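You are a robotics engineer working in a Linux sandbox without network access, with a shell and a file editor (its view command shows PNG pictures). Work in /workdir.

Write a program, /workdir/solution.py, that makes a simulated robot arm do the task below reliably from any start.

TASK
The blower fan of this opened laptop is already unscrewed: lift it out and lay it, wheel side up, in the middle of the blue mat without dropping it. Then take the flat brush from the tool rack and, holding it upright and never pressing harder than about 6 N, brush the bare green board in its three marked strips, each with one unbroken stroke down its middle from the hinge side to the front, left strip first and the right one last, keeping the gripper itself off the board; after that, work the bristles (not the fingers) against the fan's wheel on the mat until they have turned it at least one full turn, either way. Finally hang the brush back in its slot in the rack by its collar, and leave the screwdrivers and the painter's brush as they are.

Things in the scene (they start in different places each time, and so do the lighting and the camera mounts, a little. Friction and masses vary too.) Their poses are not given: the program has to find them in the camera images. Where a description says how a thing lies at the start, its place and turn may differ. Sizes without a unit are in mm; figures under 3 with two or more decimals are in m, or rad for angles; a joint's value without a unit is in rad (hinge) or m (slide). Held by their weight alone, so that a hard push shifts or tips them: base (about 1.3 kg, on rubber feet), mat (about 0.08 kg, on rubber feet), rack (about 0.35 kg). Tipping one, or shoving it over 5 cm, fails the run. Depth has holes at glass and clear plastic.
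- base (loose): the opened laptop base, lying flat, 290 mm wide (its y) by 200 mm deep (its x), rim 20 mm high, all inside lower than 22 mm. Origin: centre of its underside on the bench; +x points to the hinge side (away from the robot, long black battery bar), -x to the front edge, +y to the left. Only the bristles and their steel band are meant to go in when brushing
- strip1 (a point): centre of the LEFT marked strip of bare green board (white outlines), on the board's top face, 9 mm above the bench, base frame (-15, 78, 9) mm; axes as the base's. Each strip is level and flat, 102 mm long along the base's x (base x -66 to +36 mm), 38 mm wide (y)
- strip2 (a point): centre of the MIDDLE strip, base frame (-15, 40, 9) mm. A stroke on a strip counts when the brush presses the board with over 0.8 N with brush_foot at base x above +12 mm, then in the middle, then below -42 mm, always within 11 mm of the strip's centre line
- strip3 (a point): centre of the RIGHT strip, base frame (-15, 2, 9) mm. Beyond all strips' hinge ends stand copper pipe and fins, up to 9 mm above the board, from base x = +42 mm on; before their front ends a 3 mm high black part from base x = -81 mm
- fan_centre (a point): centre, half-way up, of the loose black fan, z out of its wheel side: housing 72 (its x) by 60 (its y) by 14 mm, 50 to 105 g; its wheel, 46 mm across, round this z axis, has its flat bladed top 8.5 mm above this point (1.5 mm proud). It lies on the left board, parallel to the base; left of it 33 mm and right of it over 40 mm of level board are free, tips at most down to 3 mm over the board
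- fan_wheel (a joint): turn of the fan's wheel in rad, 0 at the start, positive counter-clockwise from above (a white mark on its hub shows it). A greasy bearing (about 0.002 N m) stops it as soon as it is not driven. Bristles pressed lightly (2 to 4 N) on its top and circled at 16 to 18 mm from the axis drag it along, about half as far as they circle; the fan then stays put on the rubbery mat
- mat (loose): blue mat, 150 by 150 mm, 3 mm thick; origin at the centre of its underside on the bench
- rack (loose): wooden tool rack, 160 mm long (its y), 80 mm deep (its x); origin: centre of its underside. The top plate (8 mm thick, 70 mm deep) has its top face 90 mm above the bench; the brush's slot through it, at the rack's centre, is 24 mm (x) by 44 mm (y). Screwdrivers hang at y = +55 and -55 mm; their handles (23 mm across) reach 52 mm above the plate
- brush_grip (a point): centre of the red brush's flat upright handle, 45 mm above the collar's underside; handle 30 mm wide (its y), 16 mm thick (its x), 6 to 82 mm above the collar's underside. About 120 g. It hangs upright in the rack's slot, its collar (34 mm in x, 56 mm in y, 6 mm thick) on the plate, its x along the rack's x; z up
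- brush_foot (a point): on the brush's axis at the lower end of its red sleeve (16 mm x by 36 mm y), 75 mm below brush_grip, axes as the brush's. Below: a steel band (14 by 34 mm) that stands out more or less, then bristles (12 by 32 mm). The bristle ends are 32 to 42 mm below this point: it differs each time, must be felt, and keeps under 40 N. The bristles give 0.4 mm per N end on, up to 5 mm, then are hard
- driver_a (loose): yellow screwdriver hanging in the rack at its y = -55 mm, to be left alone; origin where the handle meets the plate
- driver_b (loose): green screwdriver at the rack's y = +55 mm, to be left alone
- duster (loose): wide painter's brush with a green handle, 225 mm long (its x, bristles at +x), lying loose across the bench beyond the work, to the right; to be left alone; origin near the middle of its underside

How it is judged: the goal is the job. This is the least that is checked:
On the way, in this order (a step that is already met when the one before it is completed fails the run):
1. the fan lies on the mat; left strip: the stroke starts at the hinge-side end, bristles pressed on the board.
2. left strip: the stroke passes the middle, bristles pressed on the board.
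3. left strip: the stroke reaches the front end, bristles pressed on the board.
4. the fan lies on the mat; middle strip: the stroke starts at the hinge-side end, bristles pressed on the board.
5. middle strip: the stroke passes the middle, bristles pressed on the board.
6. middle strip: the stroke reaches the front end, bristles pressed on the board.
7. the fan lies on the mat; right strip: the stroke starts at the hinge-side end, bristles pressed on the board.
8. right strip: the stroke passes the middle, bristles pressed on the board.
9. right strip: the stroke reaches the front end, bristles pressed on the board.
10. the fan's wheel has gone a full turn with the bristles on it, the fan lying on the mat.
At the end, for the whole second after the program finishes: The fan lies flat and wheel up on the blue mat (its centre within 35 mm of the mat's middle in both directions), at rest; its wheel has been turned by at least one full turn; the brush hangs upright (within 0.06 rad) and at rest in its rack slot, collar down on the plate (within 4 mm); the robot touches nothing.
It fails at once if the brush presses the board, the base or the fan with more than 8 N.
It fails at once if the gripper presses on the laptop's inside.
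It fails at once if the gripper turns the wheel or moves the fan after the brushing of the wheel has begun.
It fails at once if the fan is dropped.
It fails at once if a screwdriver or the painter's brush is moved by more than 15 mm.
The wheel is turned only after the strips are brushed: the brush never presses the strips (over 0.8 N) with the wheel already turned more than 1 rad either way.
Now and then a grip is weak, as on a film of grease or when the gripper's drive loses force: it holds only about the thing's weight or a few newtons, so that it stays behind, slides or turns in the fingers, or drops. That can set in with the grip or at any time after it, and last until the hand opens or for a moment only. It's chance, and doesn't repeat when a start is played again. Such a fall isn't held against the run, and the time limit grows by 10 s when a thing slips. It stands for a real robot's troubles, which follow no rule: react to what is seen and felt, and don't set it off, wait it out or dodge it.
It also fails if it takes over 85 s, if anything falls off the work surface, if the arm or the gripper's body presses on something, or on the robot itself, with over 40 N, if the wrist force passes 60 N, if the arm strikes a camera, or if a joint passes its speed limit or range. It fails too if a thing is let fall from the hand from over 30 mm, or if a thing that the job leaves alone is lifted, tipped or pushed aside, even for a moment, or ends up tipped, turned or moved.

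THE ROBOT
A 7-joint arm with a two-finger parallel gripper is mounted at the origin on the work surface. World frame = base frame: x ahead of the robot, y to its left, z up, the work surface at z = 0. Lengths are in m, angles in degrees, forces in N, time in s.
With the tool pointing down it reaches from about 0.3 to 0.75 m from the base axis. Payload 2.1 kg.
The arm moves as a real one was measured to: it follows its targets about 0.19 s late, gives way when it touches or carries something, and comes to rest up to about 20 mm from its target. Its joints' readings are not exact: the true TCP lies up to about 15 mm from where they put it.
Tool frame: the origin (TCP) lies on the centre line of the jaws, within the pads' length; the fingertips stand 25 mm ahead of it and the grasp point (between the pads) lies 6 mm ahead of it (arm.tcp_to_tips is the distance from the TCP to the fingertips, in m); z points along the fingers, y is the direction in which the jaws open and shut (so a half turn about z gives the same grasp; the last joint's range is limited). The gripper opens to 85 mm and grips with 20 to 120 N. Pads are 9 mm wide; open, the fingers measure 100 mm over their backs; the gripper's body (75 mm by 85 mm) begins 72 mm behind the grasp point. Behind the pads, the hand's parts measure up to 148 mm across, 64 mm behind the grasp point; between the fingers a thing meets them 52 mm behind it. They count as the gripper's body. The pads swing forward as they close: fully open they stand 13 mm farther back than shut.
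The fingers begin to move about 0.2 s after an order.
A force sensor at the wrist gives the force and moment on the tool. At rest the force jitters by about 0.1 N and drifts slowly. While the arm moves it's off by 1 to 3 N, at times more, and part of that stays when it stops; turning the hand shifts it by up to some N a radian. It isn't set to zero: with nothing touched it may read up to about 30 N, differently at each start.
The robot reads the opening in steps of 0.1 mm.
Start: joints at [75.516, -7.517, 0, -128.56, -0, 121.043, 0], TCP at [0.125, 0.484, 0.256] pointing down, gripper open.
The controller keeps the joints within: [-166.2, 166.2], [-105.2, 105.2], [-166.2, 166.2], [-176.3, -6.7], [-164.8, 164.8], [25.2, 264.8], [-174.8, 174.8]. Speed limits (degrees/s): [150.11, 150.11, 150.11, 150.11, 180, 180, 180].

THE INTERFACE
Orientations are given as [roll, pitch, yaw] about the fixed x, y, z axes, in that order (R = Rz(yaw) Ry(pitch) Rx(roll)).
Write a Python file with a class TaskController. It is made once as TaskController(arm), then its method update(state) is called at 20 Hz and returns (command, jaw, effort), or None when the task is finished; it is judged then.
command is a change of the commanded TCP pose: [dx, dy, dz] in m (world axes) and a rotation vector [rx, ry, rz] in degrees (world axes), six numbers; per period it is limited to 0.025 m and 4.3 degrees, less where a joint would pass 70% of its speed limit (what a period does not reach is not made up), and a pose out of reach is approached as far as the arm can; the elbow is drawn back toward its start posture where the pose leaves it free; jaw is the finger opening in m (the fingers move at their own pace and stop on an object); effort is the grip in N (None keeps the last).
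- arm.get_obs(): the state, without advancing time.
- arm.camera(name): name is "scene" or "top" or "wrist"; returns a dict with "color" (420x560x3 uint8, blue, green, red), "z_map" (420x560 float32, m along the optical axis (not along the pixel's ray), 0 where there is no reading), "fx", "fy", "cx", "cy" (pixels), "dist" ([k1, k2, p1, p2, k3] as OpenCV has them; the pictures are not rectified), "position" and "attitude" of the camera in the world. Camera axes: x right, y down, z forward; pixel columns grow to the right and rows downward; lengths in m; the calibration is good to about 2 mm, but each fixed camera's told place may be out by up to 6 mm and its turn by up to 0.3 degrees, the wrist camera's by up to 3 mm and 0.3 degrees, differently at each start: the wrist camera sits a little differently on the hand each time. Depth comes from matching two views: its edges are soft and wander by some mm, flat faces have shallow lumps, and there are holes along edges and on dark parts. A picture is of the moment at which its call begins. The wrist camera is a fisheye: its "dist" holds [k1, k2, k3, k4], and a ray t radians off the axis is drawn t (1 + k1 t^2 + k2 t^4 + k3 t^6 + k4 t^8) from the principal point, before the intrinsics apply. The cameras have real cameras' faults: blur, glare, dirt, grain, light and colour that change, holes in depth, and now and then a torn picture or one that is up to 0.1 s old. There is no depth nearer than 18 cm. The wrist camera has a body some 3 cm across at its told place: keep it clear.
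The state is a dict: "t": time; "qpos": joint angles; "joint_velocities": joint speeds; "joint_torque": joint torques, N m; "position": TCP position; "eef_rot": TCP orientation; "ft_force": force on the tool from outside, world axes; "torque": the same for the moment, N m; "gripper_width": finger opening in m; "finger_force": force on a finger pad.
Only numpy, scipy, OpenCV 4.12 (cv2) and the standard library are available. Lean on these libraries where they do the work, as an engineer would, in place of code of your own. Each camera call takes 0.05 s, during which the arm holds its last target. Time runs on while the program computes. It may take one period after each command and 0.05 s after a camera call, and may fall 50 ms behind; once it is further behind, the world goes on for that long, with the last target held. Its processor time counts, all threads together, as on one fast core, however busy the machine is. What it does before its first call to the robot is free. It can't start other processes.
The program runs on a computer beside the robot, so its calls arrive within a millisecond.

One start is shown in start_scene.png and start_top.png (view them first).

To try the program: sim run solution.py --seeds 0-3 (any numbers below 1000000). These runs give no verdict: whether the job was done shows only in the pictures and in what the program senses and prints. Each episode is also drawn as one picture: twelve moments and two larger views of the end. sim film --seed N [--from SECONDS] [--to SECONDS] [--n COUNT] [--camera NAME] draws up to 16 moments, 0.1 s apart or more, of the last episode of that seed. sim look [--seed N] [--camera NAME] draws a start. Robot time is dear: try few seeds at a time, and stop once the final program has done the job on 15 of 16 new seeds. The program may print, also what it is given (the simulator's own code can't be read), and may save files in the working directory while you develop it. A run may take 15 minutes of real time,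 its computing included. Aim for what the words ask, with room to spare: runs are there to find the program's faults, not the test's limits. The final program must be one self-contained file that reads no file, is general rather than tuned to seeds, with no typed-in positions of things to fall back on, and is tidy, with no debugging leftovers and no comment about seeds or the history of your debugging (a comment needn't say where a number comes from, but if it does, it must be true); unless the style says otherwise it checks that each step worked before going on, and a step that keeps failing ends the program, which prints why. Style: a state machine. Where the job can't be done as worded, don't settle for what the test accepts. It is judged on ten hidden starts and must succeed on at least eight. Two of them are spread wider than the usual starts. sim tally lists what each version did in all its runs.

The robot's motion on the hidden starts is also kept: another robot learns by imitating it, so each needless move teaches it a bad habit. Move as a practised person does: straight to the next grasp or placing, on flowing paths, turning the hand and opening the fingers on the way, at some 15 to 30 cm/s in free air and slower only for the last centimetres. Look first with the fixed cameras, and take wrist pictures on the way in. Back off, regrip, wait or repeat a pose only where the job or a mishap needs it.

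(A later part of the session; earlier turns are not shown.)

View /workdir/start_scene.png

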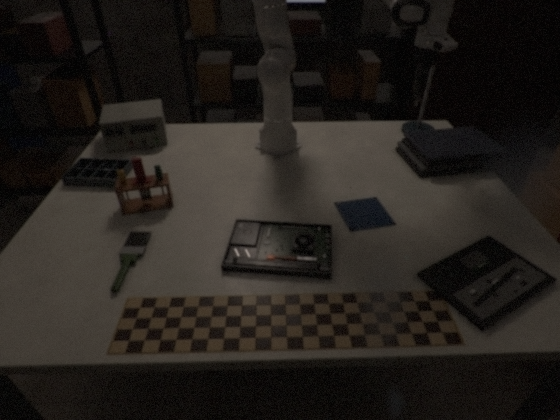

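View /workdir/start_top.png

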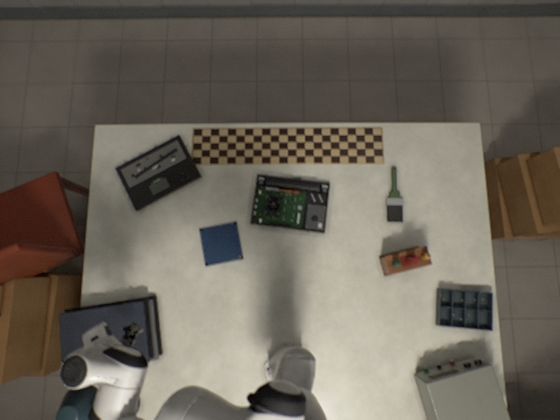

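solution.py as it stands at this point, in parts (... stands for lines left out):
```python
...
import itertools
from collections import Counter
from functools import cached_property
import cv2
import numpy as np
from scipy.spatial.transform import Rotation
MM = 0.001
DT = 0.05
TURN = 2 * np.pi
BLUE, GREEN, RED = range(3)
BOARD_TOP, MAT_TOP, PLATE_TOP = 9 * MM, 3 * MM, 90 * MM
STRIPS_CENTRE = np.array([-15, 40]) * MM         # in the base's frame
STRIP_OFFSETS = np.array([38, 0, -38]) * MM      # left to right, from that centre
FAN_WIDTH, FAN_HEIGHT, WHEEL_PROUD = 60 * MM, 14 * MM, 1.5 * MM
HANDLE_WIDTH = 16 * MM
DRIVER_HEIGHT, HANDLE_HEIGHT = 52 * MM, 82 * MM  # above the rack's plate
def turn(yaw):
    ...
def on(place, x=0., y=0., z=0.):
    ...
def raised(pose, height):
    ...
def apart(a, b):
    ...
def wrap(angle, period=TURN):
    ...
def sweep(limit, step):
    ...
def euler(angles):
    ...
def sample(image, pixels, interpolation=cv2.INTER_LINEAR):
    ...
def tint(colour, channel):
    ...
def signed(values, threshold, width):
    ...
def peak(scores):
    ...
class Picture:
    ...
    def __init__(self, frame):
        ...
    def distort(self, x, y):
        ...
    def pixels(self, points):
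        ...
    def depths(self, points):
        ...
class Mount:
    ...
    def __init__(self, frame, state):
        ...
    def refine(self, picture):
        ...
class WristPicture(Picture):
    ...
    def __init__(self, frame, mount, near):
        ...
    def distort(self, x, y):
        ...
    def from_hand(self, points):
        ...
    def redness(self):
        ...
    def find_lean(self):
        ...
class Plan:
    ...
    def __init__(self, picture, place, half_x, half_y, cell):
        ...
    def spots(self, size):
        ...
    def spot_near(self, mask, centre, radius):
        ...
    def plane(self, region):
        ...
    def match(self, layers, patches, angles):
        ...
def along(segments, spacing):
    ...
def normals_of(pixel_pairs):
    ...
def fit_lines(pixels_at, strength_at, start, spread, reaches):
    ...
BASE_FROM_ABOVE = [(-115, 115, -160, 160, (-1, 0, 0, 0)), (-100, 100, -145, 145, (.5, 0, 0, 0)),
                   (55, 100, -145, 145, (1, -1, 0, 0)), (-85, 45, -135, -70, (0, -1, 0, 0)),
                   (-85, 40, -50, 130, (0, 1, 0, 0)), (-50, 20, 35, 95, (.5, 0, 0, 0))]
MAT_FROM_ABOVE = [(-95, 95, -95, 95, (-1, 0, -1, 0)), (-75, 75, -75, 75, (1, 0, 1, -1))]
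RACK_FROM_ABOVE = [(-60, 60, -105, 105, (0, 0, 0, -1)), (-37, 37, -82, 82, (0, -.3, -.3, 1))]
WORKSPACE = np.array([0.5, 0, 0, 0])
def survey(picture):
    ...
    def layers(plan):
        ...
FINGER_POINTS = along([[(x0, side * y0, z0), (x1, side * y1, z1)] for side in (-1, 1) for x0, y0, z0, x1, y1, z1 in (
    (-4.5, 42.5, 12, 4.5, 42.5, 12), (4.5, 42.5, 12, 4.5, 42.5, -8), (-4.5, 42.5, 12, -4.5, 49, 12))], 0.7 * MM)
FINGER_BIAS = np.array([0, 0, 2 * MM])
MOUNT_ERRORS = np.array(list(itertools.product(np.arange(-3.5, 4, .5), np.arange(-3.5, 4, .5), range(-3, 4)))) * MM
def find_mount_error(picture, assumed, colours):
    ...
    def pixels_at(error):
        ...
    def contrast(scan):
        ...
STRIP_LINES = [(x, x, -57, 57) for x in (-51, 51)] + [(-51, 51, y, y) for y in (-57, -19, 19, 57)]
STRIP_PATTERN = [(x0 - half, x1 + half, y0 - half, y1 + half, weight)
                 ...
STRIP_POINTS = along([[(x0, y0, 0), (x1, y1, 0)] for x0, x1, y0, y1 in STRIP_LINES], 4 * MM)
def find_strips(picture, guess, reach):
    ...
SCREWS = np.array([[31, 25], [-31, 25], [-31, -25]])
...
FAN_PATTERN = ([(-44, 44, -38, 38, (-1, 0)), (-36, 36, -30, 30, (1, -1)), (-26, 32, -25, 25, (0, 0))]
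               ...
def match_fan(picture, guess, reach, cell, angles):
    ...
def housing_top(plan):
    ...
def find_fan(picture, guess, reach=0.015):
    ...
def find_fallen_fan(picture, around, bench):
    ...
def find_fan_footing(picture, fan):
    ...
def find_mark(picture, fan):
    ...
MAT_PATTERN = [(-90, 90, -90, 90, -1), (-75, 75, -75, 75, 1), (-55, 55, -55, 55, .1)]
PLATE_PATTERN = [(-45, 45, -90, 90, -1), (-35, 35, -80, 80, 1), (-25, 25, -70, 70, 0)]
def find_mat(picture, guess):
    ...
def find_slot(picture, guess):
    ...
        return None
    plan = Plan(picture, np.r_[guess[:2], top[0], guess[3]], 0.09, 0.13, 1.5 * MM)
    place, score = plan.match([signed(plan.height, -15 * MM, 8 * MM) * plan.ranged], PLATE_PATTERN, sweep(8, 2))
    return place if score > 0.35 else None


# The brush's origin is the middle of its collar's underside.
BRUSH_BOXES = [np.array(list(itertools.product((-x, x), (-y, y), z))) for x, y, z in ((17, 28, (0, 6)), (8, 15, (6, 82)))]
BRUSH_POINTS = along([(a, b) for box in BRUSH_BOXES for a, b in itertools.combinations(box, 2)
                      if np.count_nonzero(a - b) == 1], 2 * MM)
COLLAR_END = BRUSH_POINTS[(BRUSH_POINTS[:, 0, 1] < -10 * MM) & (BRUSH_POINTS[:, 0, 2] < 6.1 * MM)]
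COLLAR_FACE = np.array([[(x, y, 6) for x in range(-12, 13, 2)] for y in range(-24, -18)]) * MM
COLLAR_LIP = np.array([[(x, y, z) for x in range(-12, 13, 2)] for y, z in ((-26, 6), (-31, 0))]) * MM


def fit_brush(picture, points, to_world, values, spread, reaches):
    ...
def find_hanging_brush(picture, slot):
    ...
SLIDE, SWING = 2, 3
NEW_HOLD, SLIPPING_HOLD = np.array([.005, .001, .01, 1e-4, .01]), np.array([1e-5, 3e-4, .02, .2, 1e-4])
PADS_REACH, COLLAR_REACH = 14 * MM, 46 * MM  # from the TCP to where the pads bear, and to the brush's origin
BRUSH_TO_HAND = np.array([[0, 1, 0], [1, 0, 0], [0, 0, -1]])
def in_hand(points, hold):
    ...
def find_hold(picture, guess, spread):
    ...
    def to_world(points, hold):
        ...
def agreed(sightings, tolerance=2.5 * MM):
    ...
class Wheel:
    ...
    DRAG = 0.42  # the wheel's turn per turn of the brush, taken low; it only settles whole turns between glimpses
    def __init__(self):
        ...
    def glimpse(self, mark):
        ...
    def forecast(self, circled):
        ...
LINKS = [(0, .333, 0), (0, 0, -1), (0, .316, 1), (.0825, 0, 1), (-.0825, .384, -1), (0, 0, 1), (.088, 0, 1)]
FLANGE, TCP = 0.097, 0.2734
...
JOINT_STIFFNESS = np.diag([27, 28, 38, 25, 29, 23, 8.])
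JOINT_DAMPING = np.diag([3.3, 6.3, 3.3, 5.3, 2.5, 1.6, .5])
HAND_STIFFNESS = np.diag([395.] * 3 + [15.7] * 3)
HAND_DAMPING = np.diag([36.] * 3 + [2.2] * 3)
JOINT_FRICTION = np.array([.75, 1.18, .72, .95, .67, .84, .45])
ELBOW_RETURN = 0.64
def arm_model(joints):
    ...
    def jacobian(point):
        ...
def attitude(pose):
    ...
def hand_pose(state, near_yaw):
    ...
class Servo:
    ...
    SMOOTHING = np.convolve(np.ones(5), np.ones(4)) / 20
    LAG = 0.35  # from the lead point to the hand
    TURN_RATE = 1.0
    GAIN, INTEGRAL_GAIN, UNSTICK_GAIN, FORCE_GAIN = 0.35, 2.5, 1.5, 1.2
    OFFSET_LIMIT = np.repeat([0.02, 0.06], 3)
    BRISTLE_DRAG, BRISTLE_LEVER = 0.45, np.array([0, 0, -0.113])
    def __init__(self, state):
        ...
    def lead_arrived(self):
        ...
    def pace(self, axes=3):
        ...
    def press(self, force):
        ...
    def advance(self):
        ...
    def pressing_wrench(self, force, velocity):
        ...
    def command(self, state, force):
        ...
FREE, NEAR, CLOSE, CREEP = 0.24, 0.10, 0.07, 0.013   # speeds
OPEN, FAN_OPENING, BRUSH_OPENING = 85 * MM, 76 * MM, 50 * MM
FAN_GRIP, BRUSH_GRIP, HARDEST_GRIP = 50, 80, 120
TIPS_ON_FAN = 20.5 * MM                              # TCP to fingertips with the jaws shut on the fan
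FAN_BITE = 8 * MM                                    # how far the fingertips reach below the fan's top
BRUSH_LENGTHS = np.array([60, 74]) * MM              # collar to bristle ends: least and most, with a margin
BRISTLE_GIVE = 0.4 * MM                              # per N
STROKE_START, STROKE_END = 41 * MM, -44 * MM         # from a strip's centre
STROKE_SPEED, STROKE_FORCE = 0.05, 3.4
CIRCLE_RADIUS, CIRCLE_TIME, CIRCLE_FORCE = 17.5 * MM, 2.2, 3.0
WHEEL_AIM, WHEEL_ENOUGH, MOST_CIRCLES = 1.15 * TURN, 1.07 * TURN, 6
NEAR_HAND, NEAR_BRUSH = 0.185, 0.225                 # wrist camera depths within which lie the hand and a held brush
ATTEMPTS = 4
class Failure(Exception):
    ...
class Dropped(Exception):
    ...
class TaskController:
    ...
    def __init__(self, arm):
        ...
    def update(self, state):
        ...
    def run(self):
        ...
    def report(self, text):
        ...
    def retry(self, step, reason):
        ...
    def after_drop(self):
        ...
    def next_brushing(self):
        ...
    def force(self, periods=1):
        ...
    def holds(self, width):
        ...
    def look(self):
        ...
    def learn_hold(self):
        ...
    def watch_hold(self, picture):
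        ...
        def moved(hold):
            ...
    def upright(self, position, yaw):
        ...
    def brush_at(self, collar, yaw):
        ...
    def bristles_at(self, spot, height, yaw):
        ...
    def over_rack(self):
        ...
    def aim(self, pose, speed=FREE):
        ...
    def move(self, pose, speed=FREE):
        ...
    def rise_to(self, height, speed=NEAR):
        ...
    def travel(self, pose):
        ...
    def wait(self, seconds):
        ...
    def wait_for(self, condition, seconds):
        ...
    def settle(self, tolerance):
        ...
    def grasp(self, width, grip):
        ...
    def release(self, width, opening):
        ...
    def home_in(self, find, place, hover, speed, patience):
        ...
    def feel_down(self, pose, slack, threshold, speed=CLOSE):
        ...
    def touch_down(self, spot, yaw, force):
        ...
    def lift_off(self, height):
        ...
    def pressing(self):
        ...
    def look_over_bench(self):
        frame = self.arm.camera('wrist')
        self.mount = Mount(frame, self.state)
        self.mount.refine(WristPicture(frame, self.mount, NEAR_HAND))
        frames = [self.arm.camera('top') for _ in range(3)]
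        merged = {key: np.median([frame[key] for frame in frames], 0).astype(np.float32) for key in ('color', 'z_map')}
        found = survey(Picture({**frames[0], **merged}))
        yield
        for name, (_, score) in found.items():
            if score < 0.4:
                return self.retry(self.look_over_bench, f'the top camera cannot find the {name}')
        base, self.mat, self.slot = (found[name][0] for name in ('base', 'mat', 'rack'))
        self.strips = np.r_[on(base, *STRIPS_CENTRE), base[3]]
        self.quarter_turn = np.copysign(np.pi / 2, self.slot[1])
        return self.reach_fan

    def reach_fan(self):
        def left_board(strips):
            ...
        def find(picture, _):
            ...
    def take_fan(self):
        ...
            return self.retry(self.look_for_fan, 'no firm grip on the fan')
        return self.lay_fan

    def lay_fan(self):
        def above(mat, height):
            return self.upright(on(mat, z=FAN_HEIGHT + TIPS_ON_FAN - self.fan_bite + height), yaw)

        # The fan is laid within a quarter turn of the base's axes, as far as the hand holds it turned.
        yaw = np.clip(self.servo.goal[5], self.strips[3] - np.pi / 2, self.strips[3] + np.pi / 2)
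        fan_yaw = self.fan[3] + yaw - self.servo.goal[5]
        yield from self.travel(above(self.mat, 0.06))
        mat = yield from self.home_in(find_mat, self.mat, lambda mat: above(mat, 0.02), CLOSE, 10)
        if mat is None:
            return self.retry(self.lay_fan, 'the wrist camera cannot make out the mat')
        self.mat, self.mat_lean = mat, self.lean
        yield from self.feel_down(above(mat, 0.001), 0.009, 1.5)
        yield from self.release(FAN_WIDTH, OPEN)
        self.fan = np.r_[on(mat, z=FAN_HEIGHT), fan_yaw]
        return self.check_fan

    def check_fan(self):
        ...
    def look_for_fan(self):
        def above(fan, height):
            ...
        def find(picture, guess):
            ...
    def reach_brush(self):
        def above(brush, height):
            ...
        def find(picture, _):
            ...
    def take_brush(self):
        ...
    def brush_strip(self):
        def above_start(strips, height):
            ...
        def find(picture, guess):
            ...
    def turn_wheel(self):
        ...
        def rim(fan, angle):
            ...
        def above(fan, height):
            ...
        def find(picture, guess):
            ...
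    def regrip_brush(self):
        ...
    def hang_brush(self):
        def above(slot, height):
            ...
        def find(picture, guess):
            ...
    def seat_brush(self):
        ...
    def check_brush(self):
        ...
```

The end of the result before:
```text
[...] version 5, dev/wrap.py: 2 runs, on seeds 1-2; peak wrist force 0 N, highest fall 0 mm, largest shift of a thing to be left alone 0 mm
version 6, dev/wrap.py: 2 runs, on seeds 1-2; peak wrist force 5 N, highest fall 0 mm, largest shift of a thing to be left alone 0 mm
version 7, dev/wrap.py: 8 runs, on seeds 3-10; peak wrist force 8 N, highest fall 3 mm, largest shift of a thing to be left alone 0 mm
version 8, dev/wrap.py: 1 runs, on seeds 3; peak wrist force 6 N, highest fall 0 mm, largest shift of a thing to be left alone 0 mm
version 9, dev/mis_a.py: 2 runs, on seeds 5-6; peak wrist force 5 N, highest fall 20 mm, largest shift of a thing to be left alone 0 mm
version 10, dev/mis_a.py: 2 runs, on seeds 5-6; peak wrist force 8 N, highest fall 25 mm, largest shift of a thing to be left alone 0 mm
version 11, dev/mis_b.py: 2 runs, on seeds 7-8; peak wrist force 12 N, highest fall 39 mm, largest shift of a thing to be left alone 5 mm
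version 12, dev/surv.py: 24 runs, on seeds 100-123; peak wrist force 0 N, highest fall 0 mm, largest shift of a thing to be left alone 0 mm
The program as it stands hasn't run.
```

```bash
cd /workdir && sed -n 1298,1320p solution.py; awk 'length>120{print FILENAME": "FNR": "length}' solution.py; python3 -m pyflakes solution.py 2>&1 | head; cat dev/mis_b.py; du -sh data; df -h . | tail -1
```

```text
            yield from self.rise_to(self.over_rack())
            return self.retry(self.hang_brush, 'the brush catches on the slot')
        yield from self.release(HANDLE_WIDTH, BRUSH_OPENING)
        return self.check_brush if self.wheel_done else self.reach_brush

    def check_brush(self):
        yield from self.move(self.upright(on(self.slot, z=0.14), self.servo.goal[5]), 0.16)
        yield from self.settle(0.01)
        for _ in range(5):
            picture = self.look()
            slot = find_slot(picture, self.slot)
            brush = None if slot is None else find_hanging_brush(picture, slot)
            if brush is not None and apart(brush, slot) < 7 * MM:
                self.report(f'done: the brush hangs {apart(brush, slot) / MM:.1f} mm from the middle of its slot')
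                return None
            yield
        raise Failure('the brush is not seen hanging in its slot')
solution.py: 474: 122
exec(open('/workdir/dev/wrap.py').read())
_W=TaskController; SHOW=('find_fallen_fan',)
class TaskController(_W):
    did=set(); n=Counter(); k=0
    def once(s,key,cond,k,j):
        if cond and key not in s.did: s.did.add(key); s.k=k; s.j=j; print('   meddle',key,s.state['t'])
    def meddle(s,r):
        name=s.step.__name__; c,j,e=r; s.n[name]+=1
        s.once('fan',name=='lay_fan' and s.n[name]>24,4,.065)
        s.once('draw',name=='take_brush' and s.load and s.servo.pose[2]>.15,3,.0175)
        s.once('air',name=='brush_strip' and s.n[name]>14,1,.0168)
        s.once('home',name=='hang_brush' and s.n[name]>10,1,.0168)
        if s.k>0: s.k-=1; j=s.j
        return c,j,e
1.1G	data
/dev/vda        252G  3.5G   78G   5% /
```

```bash
cd /workdir && python3 - <<'E'
s=open('solution.py').read()
s=s.replace("""BRUSH_BOXES = [np.array(list(itertools.product((-x, x), (-y, y), z))) for x, y, z in ((17, 28, (0, 6)), (8, 15, (6, 82)))]""","""BRUSH_BOXES = [np.array(list(itertools.product((-x, x), (-y, y), z)))
               for x, y, z in ((17, 28, (0, 6)), (8, 15, (6, 82)))]""")
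s=s.replace("        # The fan is laid within a quarter turn of the base's axes, as far as the hand holds it turned.\n","        # The hand keeps its turn, up to a quarter turn from the base's axes.\n")
s=s.replace("if score < 0.4:\n                return self.retry(self.look_over","if score < 0.3:\n                return self.retry(self.look_over")
open('solution.py','w').write(s)
E
rm -f data/r_*.pkl; time sim run dev/wrap.py --seeds 110,115,120,123
```

```text
seed 110: ran (54.33 s, 0.38 s of it while the program computed)
  peaks (forces smoothed over 0.04 s; joint_speed as a share of its limit): {'wrist_N': 5.37, 'joint_speed': 0.27}
  printed:
    /workdir/data/r_223517197.pkl
      5.9 s  the fan slipped from the fingers; going on with look_for_fan
     14.3 s  the fan lies wheel up, 1 mm from the middle of the mat
     27.2 s  strip 1 brushed with 2.8 to 3.5 N
     30.9 s  strip 2 brushed with 2.9 to 4.2 N
     34.7 s  strip 3 brushed with 2.7 to 4.4 N
     45.7 s  the wheel has made 1.32 turns, pressed with up to 4.0 N
     53.0 s  done: the brush hangs 0.9 mm from the middle of its slot
seed 115: ran (47.98 s, 0.33 s of it while the program computed)
  peaks (forces smoothed over 0.04 s; joint_speed as a share of its limit): {'wrist_N': 5.74, 'joint_speed': 0.23}
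  printed:
    /workdir/data/r_223517099.pkl
      9.7 s  the fan lies wheel up, 1 mm from the middle of the mat
     21.8 s  strip 1 brushed with 2.7 to 3.7 N
     25.5 s  strip 2 brushed with 2.5 to 4.1 N
     29.2 s  strip 3 brushed with 2.7 to 4.3 N
     40.0 s  the wheel has made 1.35 turns, pressed with up to 3.9 N
     46.6 s  done: the brush hangs 2.0 mm from the middle of its slot
seed 120: ran (50.35 s, 0.2 s of it while the program computed)
  peaks (forces smoothed over 0.04 s; joint_speed as a share of its limit): {'wrist_N': 5.9, 'joint_speed': 0.23}
  printed:
    /workdir/data/r_223517359.pkl
     10.2 s  the fan lies wheel up, 1 mm from the middle of the mat
     24.4 s  strip 1 brushed with 2.6 to 3.5 N
     28.1 s  strip 2 brushed with 2.2 to 3.8 N
     31.9 s  strip 3 brushed with 2.7 to 3.8 N
     42.5 s  the wheel has made 1.41 turns, pressed with up to 3.8 N
     49.0 s  done: the brush hangs 2.1 mm from the middle of its slot
seed 123: ran (54.73 s, 0.38 s of it while the program computed)
  peaks (forces smoothed over 0.04 s; joint_speed as a share of its limit): {'wrist_N': 4.88, 'joint_speed': 0.37}
  printed:
    /workdir/data/r_223517105.pkl
      6.3 s  the fan slipped from the fingers; going on with look_for_fan
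     14.7 s  the fan lies wheel up, 2 mm from the middle of the mat
     27.2 s  strip 1 brushed with 2.8 to 4.3 N
     30.9 s  strip 2 brushed with 2.8 to 4.2 N
     34.8 s  strip 3 brushed with 2.6 to 3.6 N
     46.1 s  the wheel has made 1.37 turns, pressed with up to 4.4 N
     53.4 s  done: the brush hangs 1.8 mm from the middle of its slot
seed 110 drawn, picture: /workdir/pics/film_63_110.png
seed 115 drawn, picture: /workdir/pics/film_63_115.png
seed 120 drawn, picture: /workdir/pics/film_63_120.png
seed 123 drawn, picture: /workdir/pics/film_63_123.png
4 run

real	2m44.882s
user	0m0.031s
sys	0m0.023s
```

```bash
cd /workdir && python3 - <<'E'
import pickle,numpy as np
np.set_printoptions(precision=4,suppress=True,linewidth=200)
for id in (223517197,223517105):
    f=open(f'data/r_{id}.pkl','rb')
    print(id)
    while True:
        try: k,v=pickle.load(f)
        except EOFError: break
        if k=='log' and 4.4<v['t']<6.6: print('%.2f'%v['t'],v['step'],v['pose'][:3],'w %.4f ff %.1f jaw %.4f fz %.1f'%(v['gripper_width'],v['finger_force'],v['jaw'],v['ft_force'][2]))
E
```

View /workdir/pics/film_63_123.png

```text
223517197
4.43 take_fan [0.5127 0.0427 0.0728] w 0.0760 ff 0.0 jaw 0.0760 fz -0.0
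4.48 take_fan [0.5128 0.0428 0.0679] w 0.0760 ff 0.0 jaw 0.0760 fz -0.7
4.53 take_fan [0.513  0.0429 0.0632] w 0.0760 ff 0.0 jaw 0.0760 fz -1.5
4.58 take_fan [0.5134 0.043  0.059 ] w 0.0760 ff 0.0 jaw 0.0760 fz -0.9
4.63 take_fan [0.5139 0.0431 0.0553] w 0.0760 ff 0.0 jaw 0.0760 fz -0.6
4.68 take_fan [0.5144 0.0431 0.0521] w 0.0760 ff 0.0 jaw 0.0760 fz -1.8
4.73 take_fan [0.5147 0.0432 0.0494] w 0.0760 ff 0.0 jaw 0.0760 fz -0.9
4.78 take_fan [0.5148 0.0433 0.0469] w 0.0760 ff 0.0 jaw 0.0760 fz -1.7
4.83 take_fan [0.5147 0.0433 0.0447] w 0.0760 ff 0.0 jaw 0.0760 fz -1.5
4.88 take_fan [0.5146 0.0432 0.0427] w 0.0760 ff 0.0 jaw 0.0760 fz -1.9
4.93 take_fan [0.5145 0.043  0.0411] w 0.0760 ff 0.0 jaw 0.0630 fz -1.2
4.98 take_fan [0.5145 0.0428 0.04  ] w 0.0760 ff 0.0 jaw 0.0630 fz -1.6
5.03 take_fan [0.5144 0.0427 0.0393] w 0.0760 ff 0.0 jaw 0.0615 fz -1.2
5.08 take_fan [0.5144 0.0427 0.039 ] w 0.0760 ff 0.0 jaw 0.0600 fz -1.4
5.13 take_fan [0.5144 0.0428 0.0389] w 0.0760 ff 0.0 jaw 0.0585 fz -0.9
5.18 take_fan [0.5143 0.0431 0.0389] w 0.0701 ff 0.0 jaw 0.0570 fz -1.4
5.23 take_fan [0.5142 0.0434 0.0388] w 0.0636 ff 0.6 jaw 0.0555 fz -0.3
5.28 take_fan [0.5141 0.0438 0.0387] w 0.0616 ff 0.0 jaw 0.0000 fz -0.9
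5.33 take_fan [0.514  0.0442 0.0386] w 0.0601 ff 0.0 jaw 0.0000 fz -1.1
5.38 take_fan [0.5144 0.0442 0.0392] w 0.0589 ff 19.2 jaw 0.0000 fz -1.2
5.43 take_fan [0.5146 0.044  0.0394] w 0.0577 ff 39.2 jaw 0.0000 fz -1.4
5.48 take_fan [0.5146 0.0439 0.0395] w 0.0570 ff 53.1 jaw 0.0000 fz -1.1
5.53 take_fan [0.5146 0.0439 0.0395] w 0.0570 ff 53.3 jaw 0.0000 fz 0.1
5.58 take_fan [0.5147 0.0439 0.0396] w 0.0570 ff 53.3 jaw 0.0000 fz -2.1
5.63 take_fan [0.5147 0.044  0.04  ] w 0.0570 ff 53.2 jaw 0.0000 fz -2.2
5.68 take_fan [0.5146 0.044  0.041 ] w 0.0593 ff 13.0 jaw 0.0000 fz -2.5
5.73 take_fan [0.5145 0.044  0.0431] w 0.0599 ff 2.1 jaw 0.0000 fz -2.5
5.78 take_fan [0.5146 0.0437 0.0467] w 0.0599 ff 1.2 jaw 0.0000 fz -3.3
5.83 take_fan [0.5148 0.0433 0.0515] w 0.0543 ff 0.0 jaw 0.0000 fz -1.6
5.88 look_for_fan [0.5152 0.0428 0.0571] w 0.0427 ff 0.0 jaw 0.0850 fz -1.2
5.93 look_for_fan [0.5156 0.0426 0.0628] w 0.0309 ff 0.0 jaw 0.0850 fz -0.8
5.98 look_for_fan [0.5161 0.0429 0.0674] w 0.0188 ff 0.0 jaw 0.0850 fz -0.1
6.03 look_for_fan [0.5172 0.0434 0.0699] w 0.0066 ff 0.0 jaw 0.0850 fz 0.6
6.08 look_for_fan [0.5171 0.0437 0.0697] w 0.0002 ff 0.0 jaw 0.0850 fz -0.5
6.13 look_for_fan [0.5165 0.0439 0.0685] w 0.0062 ff 0.0 jaw 0.0850 fz -2.0
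6.18 look_for_fan [0.516  0.0441 0.0681] w 0.0137 ff 0.0 jaw 0.0850 fz -2.3
6.23 look_for_fan [0.516  0.0442 0.069 ] w 0.0211 ff 0.0 jaw 0.0850 fz -2.6
6.28 look_for_fan [0.5168 0.0442 0.0715] w 0.0287 ff 0.0 jaw 0.0850 fz -2.3
6.33 look_for_fan [0.5184 0.0438 0.0759] w 0.0362 ff 0.0 jaw 0.0850 fz -2.1
6.38 look_for_fan [0.5206 0.0433 0.0821] w 0.0437 ff 0.0 jaw 0.0850 fz -1.0
6.43 look_for_fan [0.5231 0.0429 0.0896] w 0.0512 ff 0.0 jaw 0.0850 fz 0.1
6.48 look_for_fan [0.5254 0.0428 0.0982] w 0.0587 ff 0.0 jaw 0.0850 fz 0.3
6.53 look_for_fan [0.5275 0.0431 0.1072] w 0.0662 ff 0.0 jaw 0.0850 fz -1.0
6.58 look_for_fan [0.5292 0.0437 0.1164] w 0.0736 ff 0.0 jaw 0.0850 fz -1.7
223517105
4.49 take_fan [ 0.6028 -0.0284  0.1172] w 0.0850 ff 0.0 jaw 0.0760 fz -4.2
4.54 take_fan [ 0.6025 -0.0283  0.1123] w 0.0850 ff 0.0 jaw 0.0760 fz -4.2
4.59 take_fan [ 0.6024 -0.0282  0.1076] w 0.0850 ff 0.0 jaw 0.0760 fz -4.4
4.64 take_fan [ 0.6021 -0.0282  0.1026] w 0.0850 ff 0.0 jaw 0.0760 fz -4.1
4.69 take_fan [ 0.6019 -0.0282  0.0974] w 0.0850 ff 0.0 jaw 0.0760 fz -4.9
4.74 take_fan [ 0.6017 -0.0282  0.092 ] w 0.0790 ff 0.0 jaw 0.0760 fz -4.7
4.79 take_fan [ 0.6015 -0.0282  0.0866] w 0.0761 ff 0.0 jaw 0.0760 fz -4.1
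4.84 take_fan [ 0.6012 -0.0281  0.0813] w 0.0760 ff 0.0 jaw 0.0760 fz -3.5
4.89 take_fan [ 0.6011 -0.028   0.0761] w 0.0760 ff 0.0 jaw 0.0760 fz -3.9
4.94 take_fan [ 0.6011 -0.0278  0.071 ] w 0.0760 ff 0.0 jaw 0.0760 fz -4.6
4.99 take_fan [ 0.6011 -0.0277  0.0662] w 0.0760 ff 0.0 jaw 0.0760 fz -4.1
5.04 take_fan [ 0.6012 -0.0277  0.0618] w 0.0760 ff 0.0 jaw 0.0760 fz -4.9
5.09 take_fan [ 0.6012 -0.0278  0.0577] w 0.0760 ff 0.0 jaw 0.0760 fz -5.2
5.14 take_fan [ 0.6012 -0.028   0.0543] w 0.0760 ff 0.0 jaw 0.0760 fz -4.9
5.19 take_fan [ 0.6011 -0.0283  0.0513] w 0.0760 ff 0.0 jaw 0.0760 fz -5.3
5.24 take_fan [ 0.601  -0.0285  0.0488] w 0.0760 ff 0.0 jaw 0.0760 fz -4.5
5.29 take_fan [ 0.601  -0.0286  0.0467] w 0.0760 ff 0.0 jaw 0.0760 fz -4.2
5.34 take_fan [ 0.601  -0.0283  0.0449] w 0.0760 ff 0.0 jaw 0.0760 fz -4.6
5.39 take_fan [ 0.6011 -0.0279  0.0433] w 0.0760 ff 0.0 jaw 0.0630 fz -4.7
5.44 take_fan [ 0.601  -0.0275  0.0421] w 0.0760 ff 0.0 jaw 0.0630 fz -3.9
5.49 take_fan [ 0.601  -0.0272  0.0412] w 0.0760 ff 0.0 jaw 0.0615 fz -4.2
5.54 take_fan [ 0.6009 -0.0272  0.0408] w 0.0760 ff 0.0 jaw 0.0600 fz -4.6
5.59 take_fan [ 0.6008 -0.0272  0.0407] w 0.0760 ff 0.0 jaw 0.0585 fz -3.8
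5.64 take_fan [ 0.6007 -0.0274  0.0405] w 0.0701 ff 0.0 jaw 0.0570 fz -4.4
5.69 take_fan [ 0.6006 -0.0274  0.0404] w 0.0636 ff 0.0 jaw 0.0555 fz -4.1
5.74 take_fan [ 0.6006 -0.0273  0.0402] w 0.0616 ff 0.2 jaw 0.0000 fz -3.6
5.79 take_fan [ 0.6006 -0.0268  0.0402] w 0.0601 ff 0.0 jaw 0.0000 fz -4.1
5.84 take_fan [ 0.6008 -0.0269  0.0408] w 0.0589 ff 18.7 jaw 0.0000 fz -4.5
5.89 take_fan [ 0.6009 -0.0271  0.0411] w 0.0577 ff 38.3 jaw 0.0000 fz -4.7
5.94 take_fan [ 0.6009 -0.0271  0.0412] w 0.0569 ff 53.2 jaw 0.0000 fz -4.3
5.99 take_fan [ 0.6009 -0.0272  0.0412] w 0.0569 ff 53.3 jaw 0.0000 fz -3.6
6.04 take_fan [ 0.6009 -0.0272  0.0413] w 0.0569 ff 53.2 jaw 0.0000 fz -5.3
6.09 take_fan [ 0.601  -0.0273  0.0416] w 0.0569 ff 53.1 jaw 0.0000 fz -5.6
6.14 take_fan [ 0.6011 -0.0273  0.0425] w 0.0592 ff 13.0 jaw 0.0000 fz -5.2
6.19 take_fan [ 0.6012 -0.0274  0.0444] w 0.0596 ff 5.4 jaw 0.0000 fz -6.1
6.24 take_fan [ 0.6013 -0.0275  0.0478] w 0.0596 ff 3.0 jaw 0.0000 fz -4.6
6.29 look_for_fan [ 0.6014 -0.0277  0.0526] w 0.0528 ff 0.0 jaw 0.0850 fz -3.9
6.34 look_for_fan [ 0.6016 -0.0281  0.0582] w 0.0412 ff 0.0 jaw 0.0850 fz -4.4
6.39 look_for_fan [ 0.6021 -0.0284  0.0639] w 0.0293 ff 0.0 jaw 0.0850 fz -3.4
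6.44 look_for_fan [ 0.6034 -0.0282  0.0673] w 0.0171 ff 0.0 jaw 0.0850 fz -1.5
6.49 look_for_fan [ 0.6036 -0.0278  0.0673] w 0.0050 ff 0.0 jaw 0.0850 fz -3.7
6.54 look_for_fan [ 0.6028 -0.0274  0.0655] w 0.0109 ff 0.0 jaw 0.0850 fz -4.0
6.59 look_for_fan [ 0.602  -0.0272  0.0641] w 0.0185 ff 0.0 jaw 0.0850 fz -5.2
```

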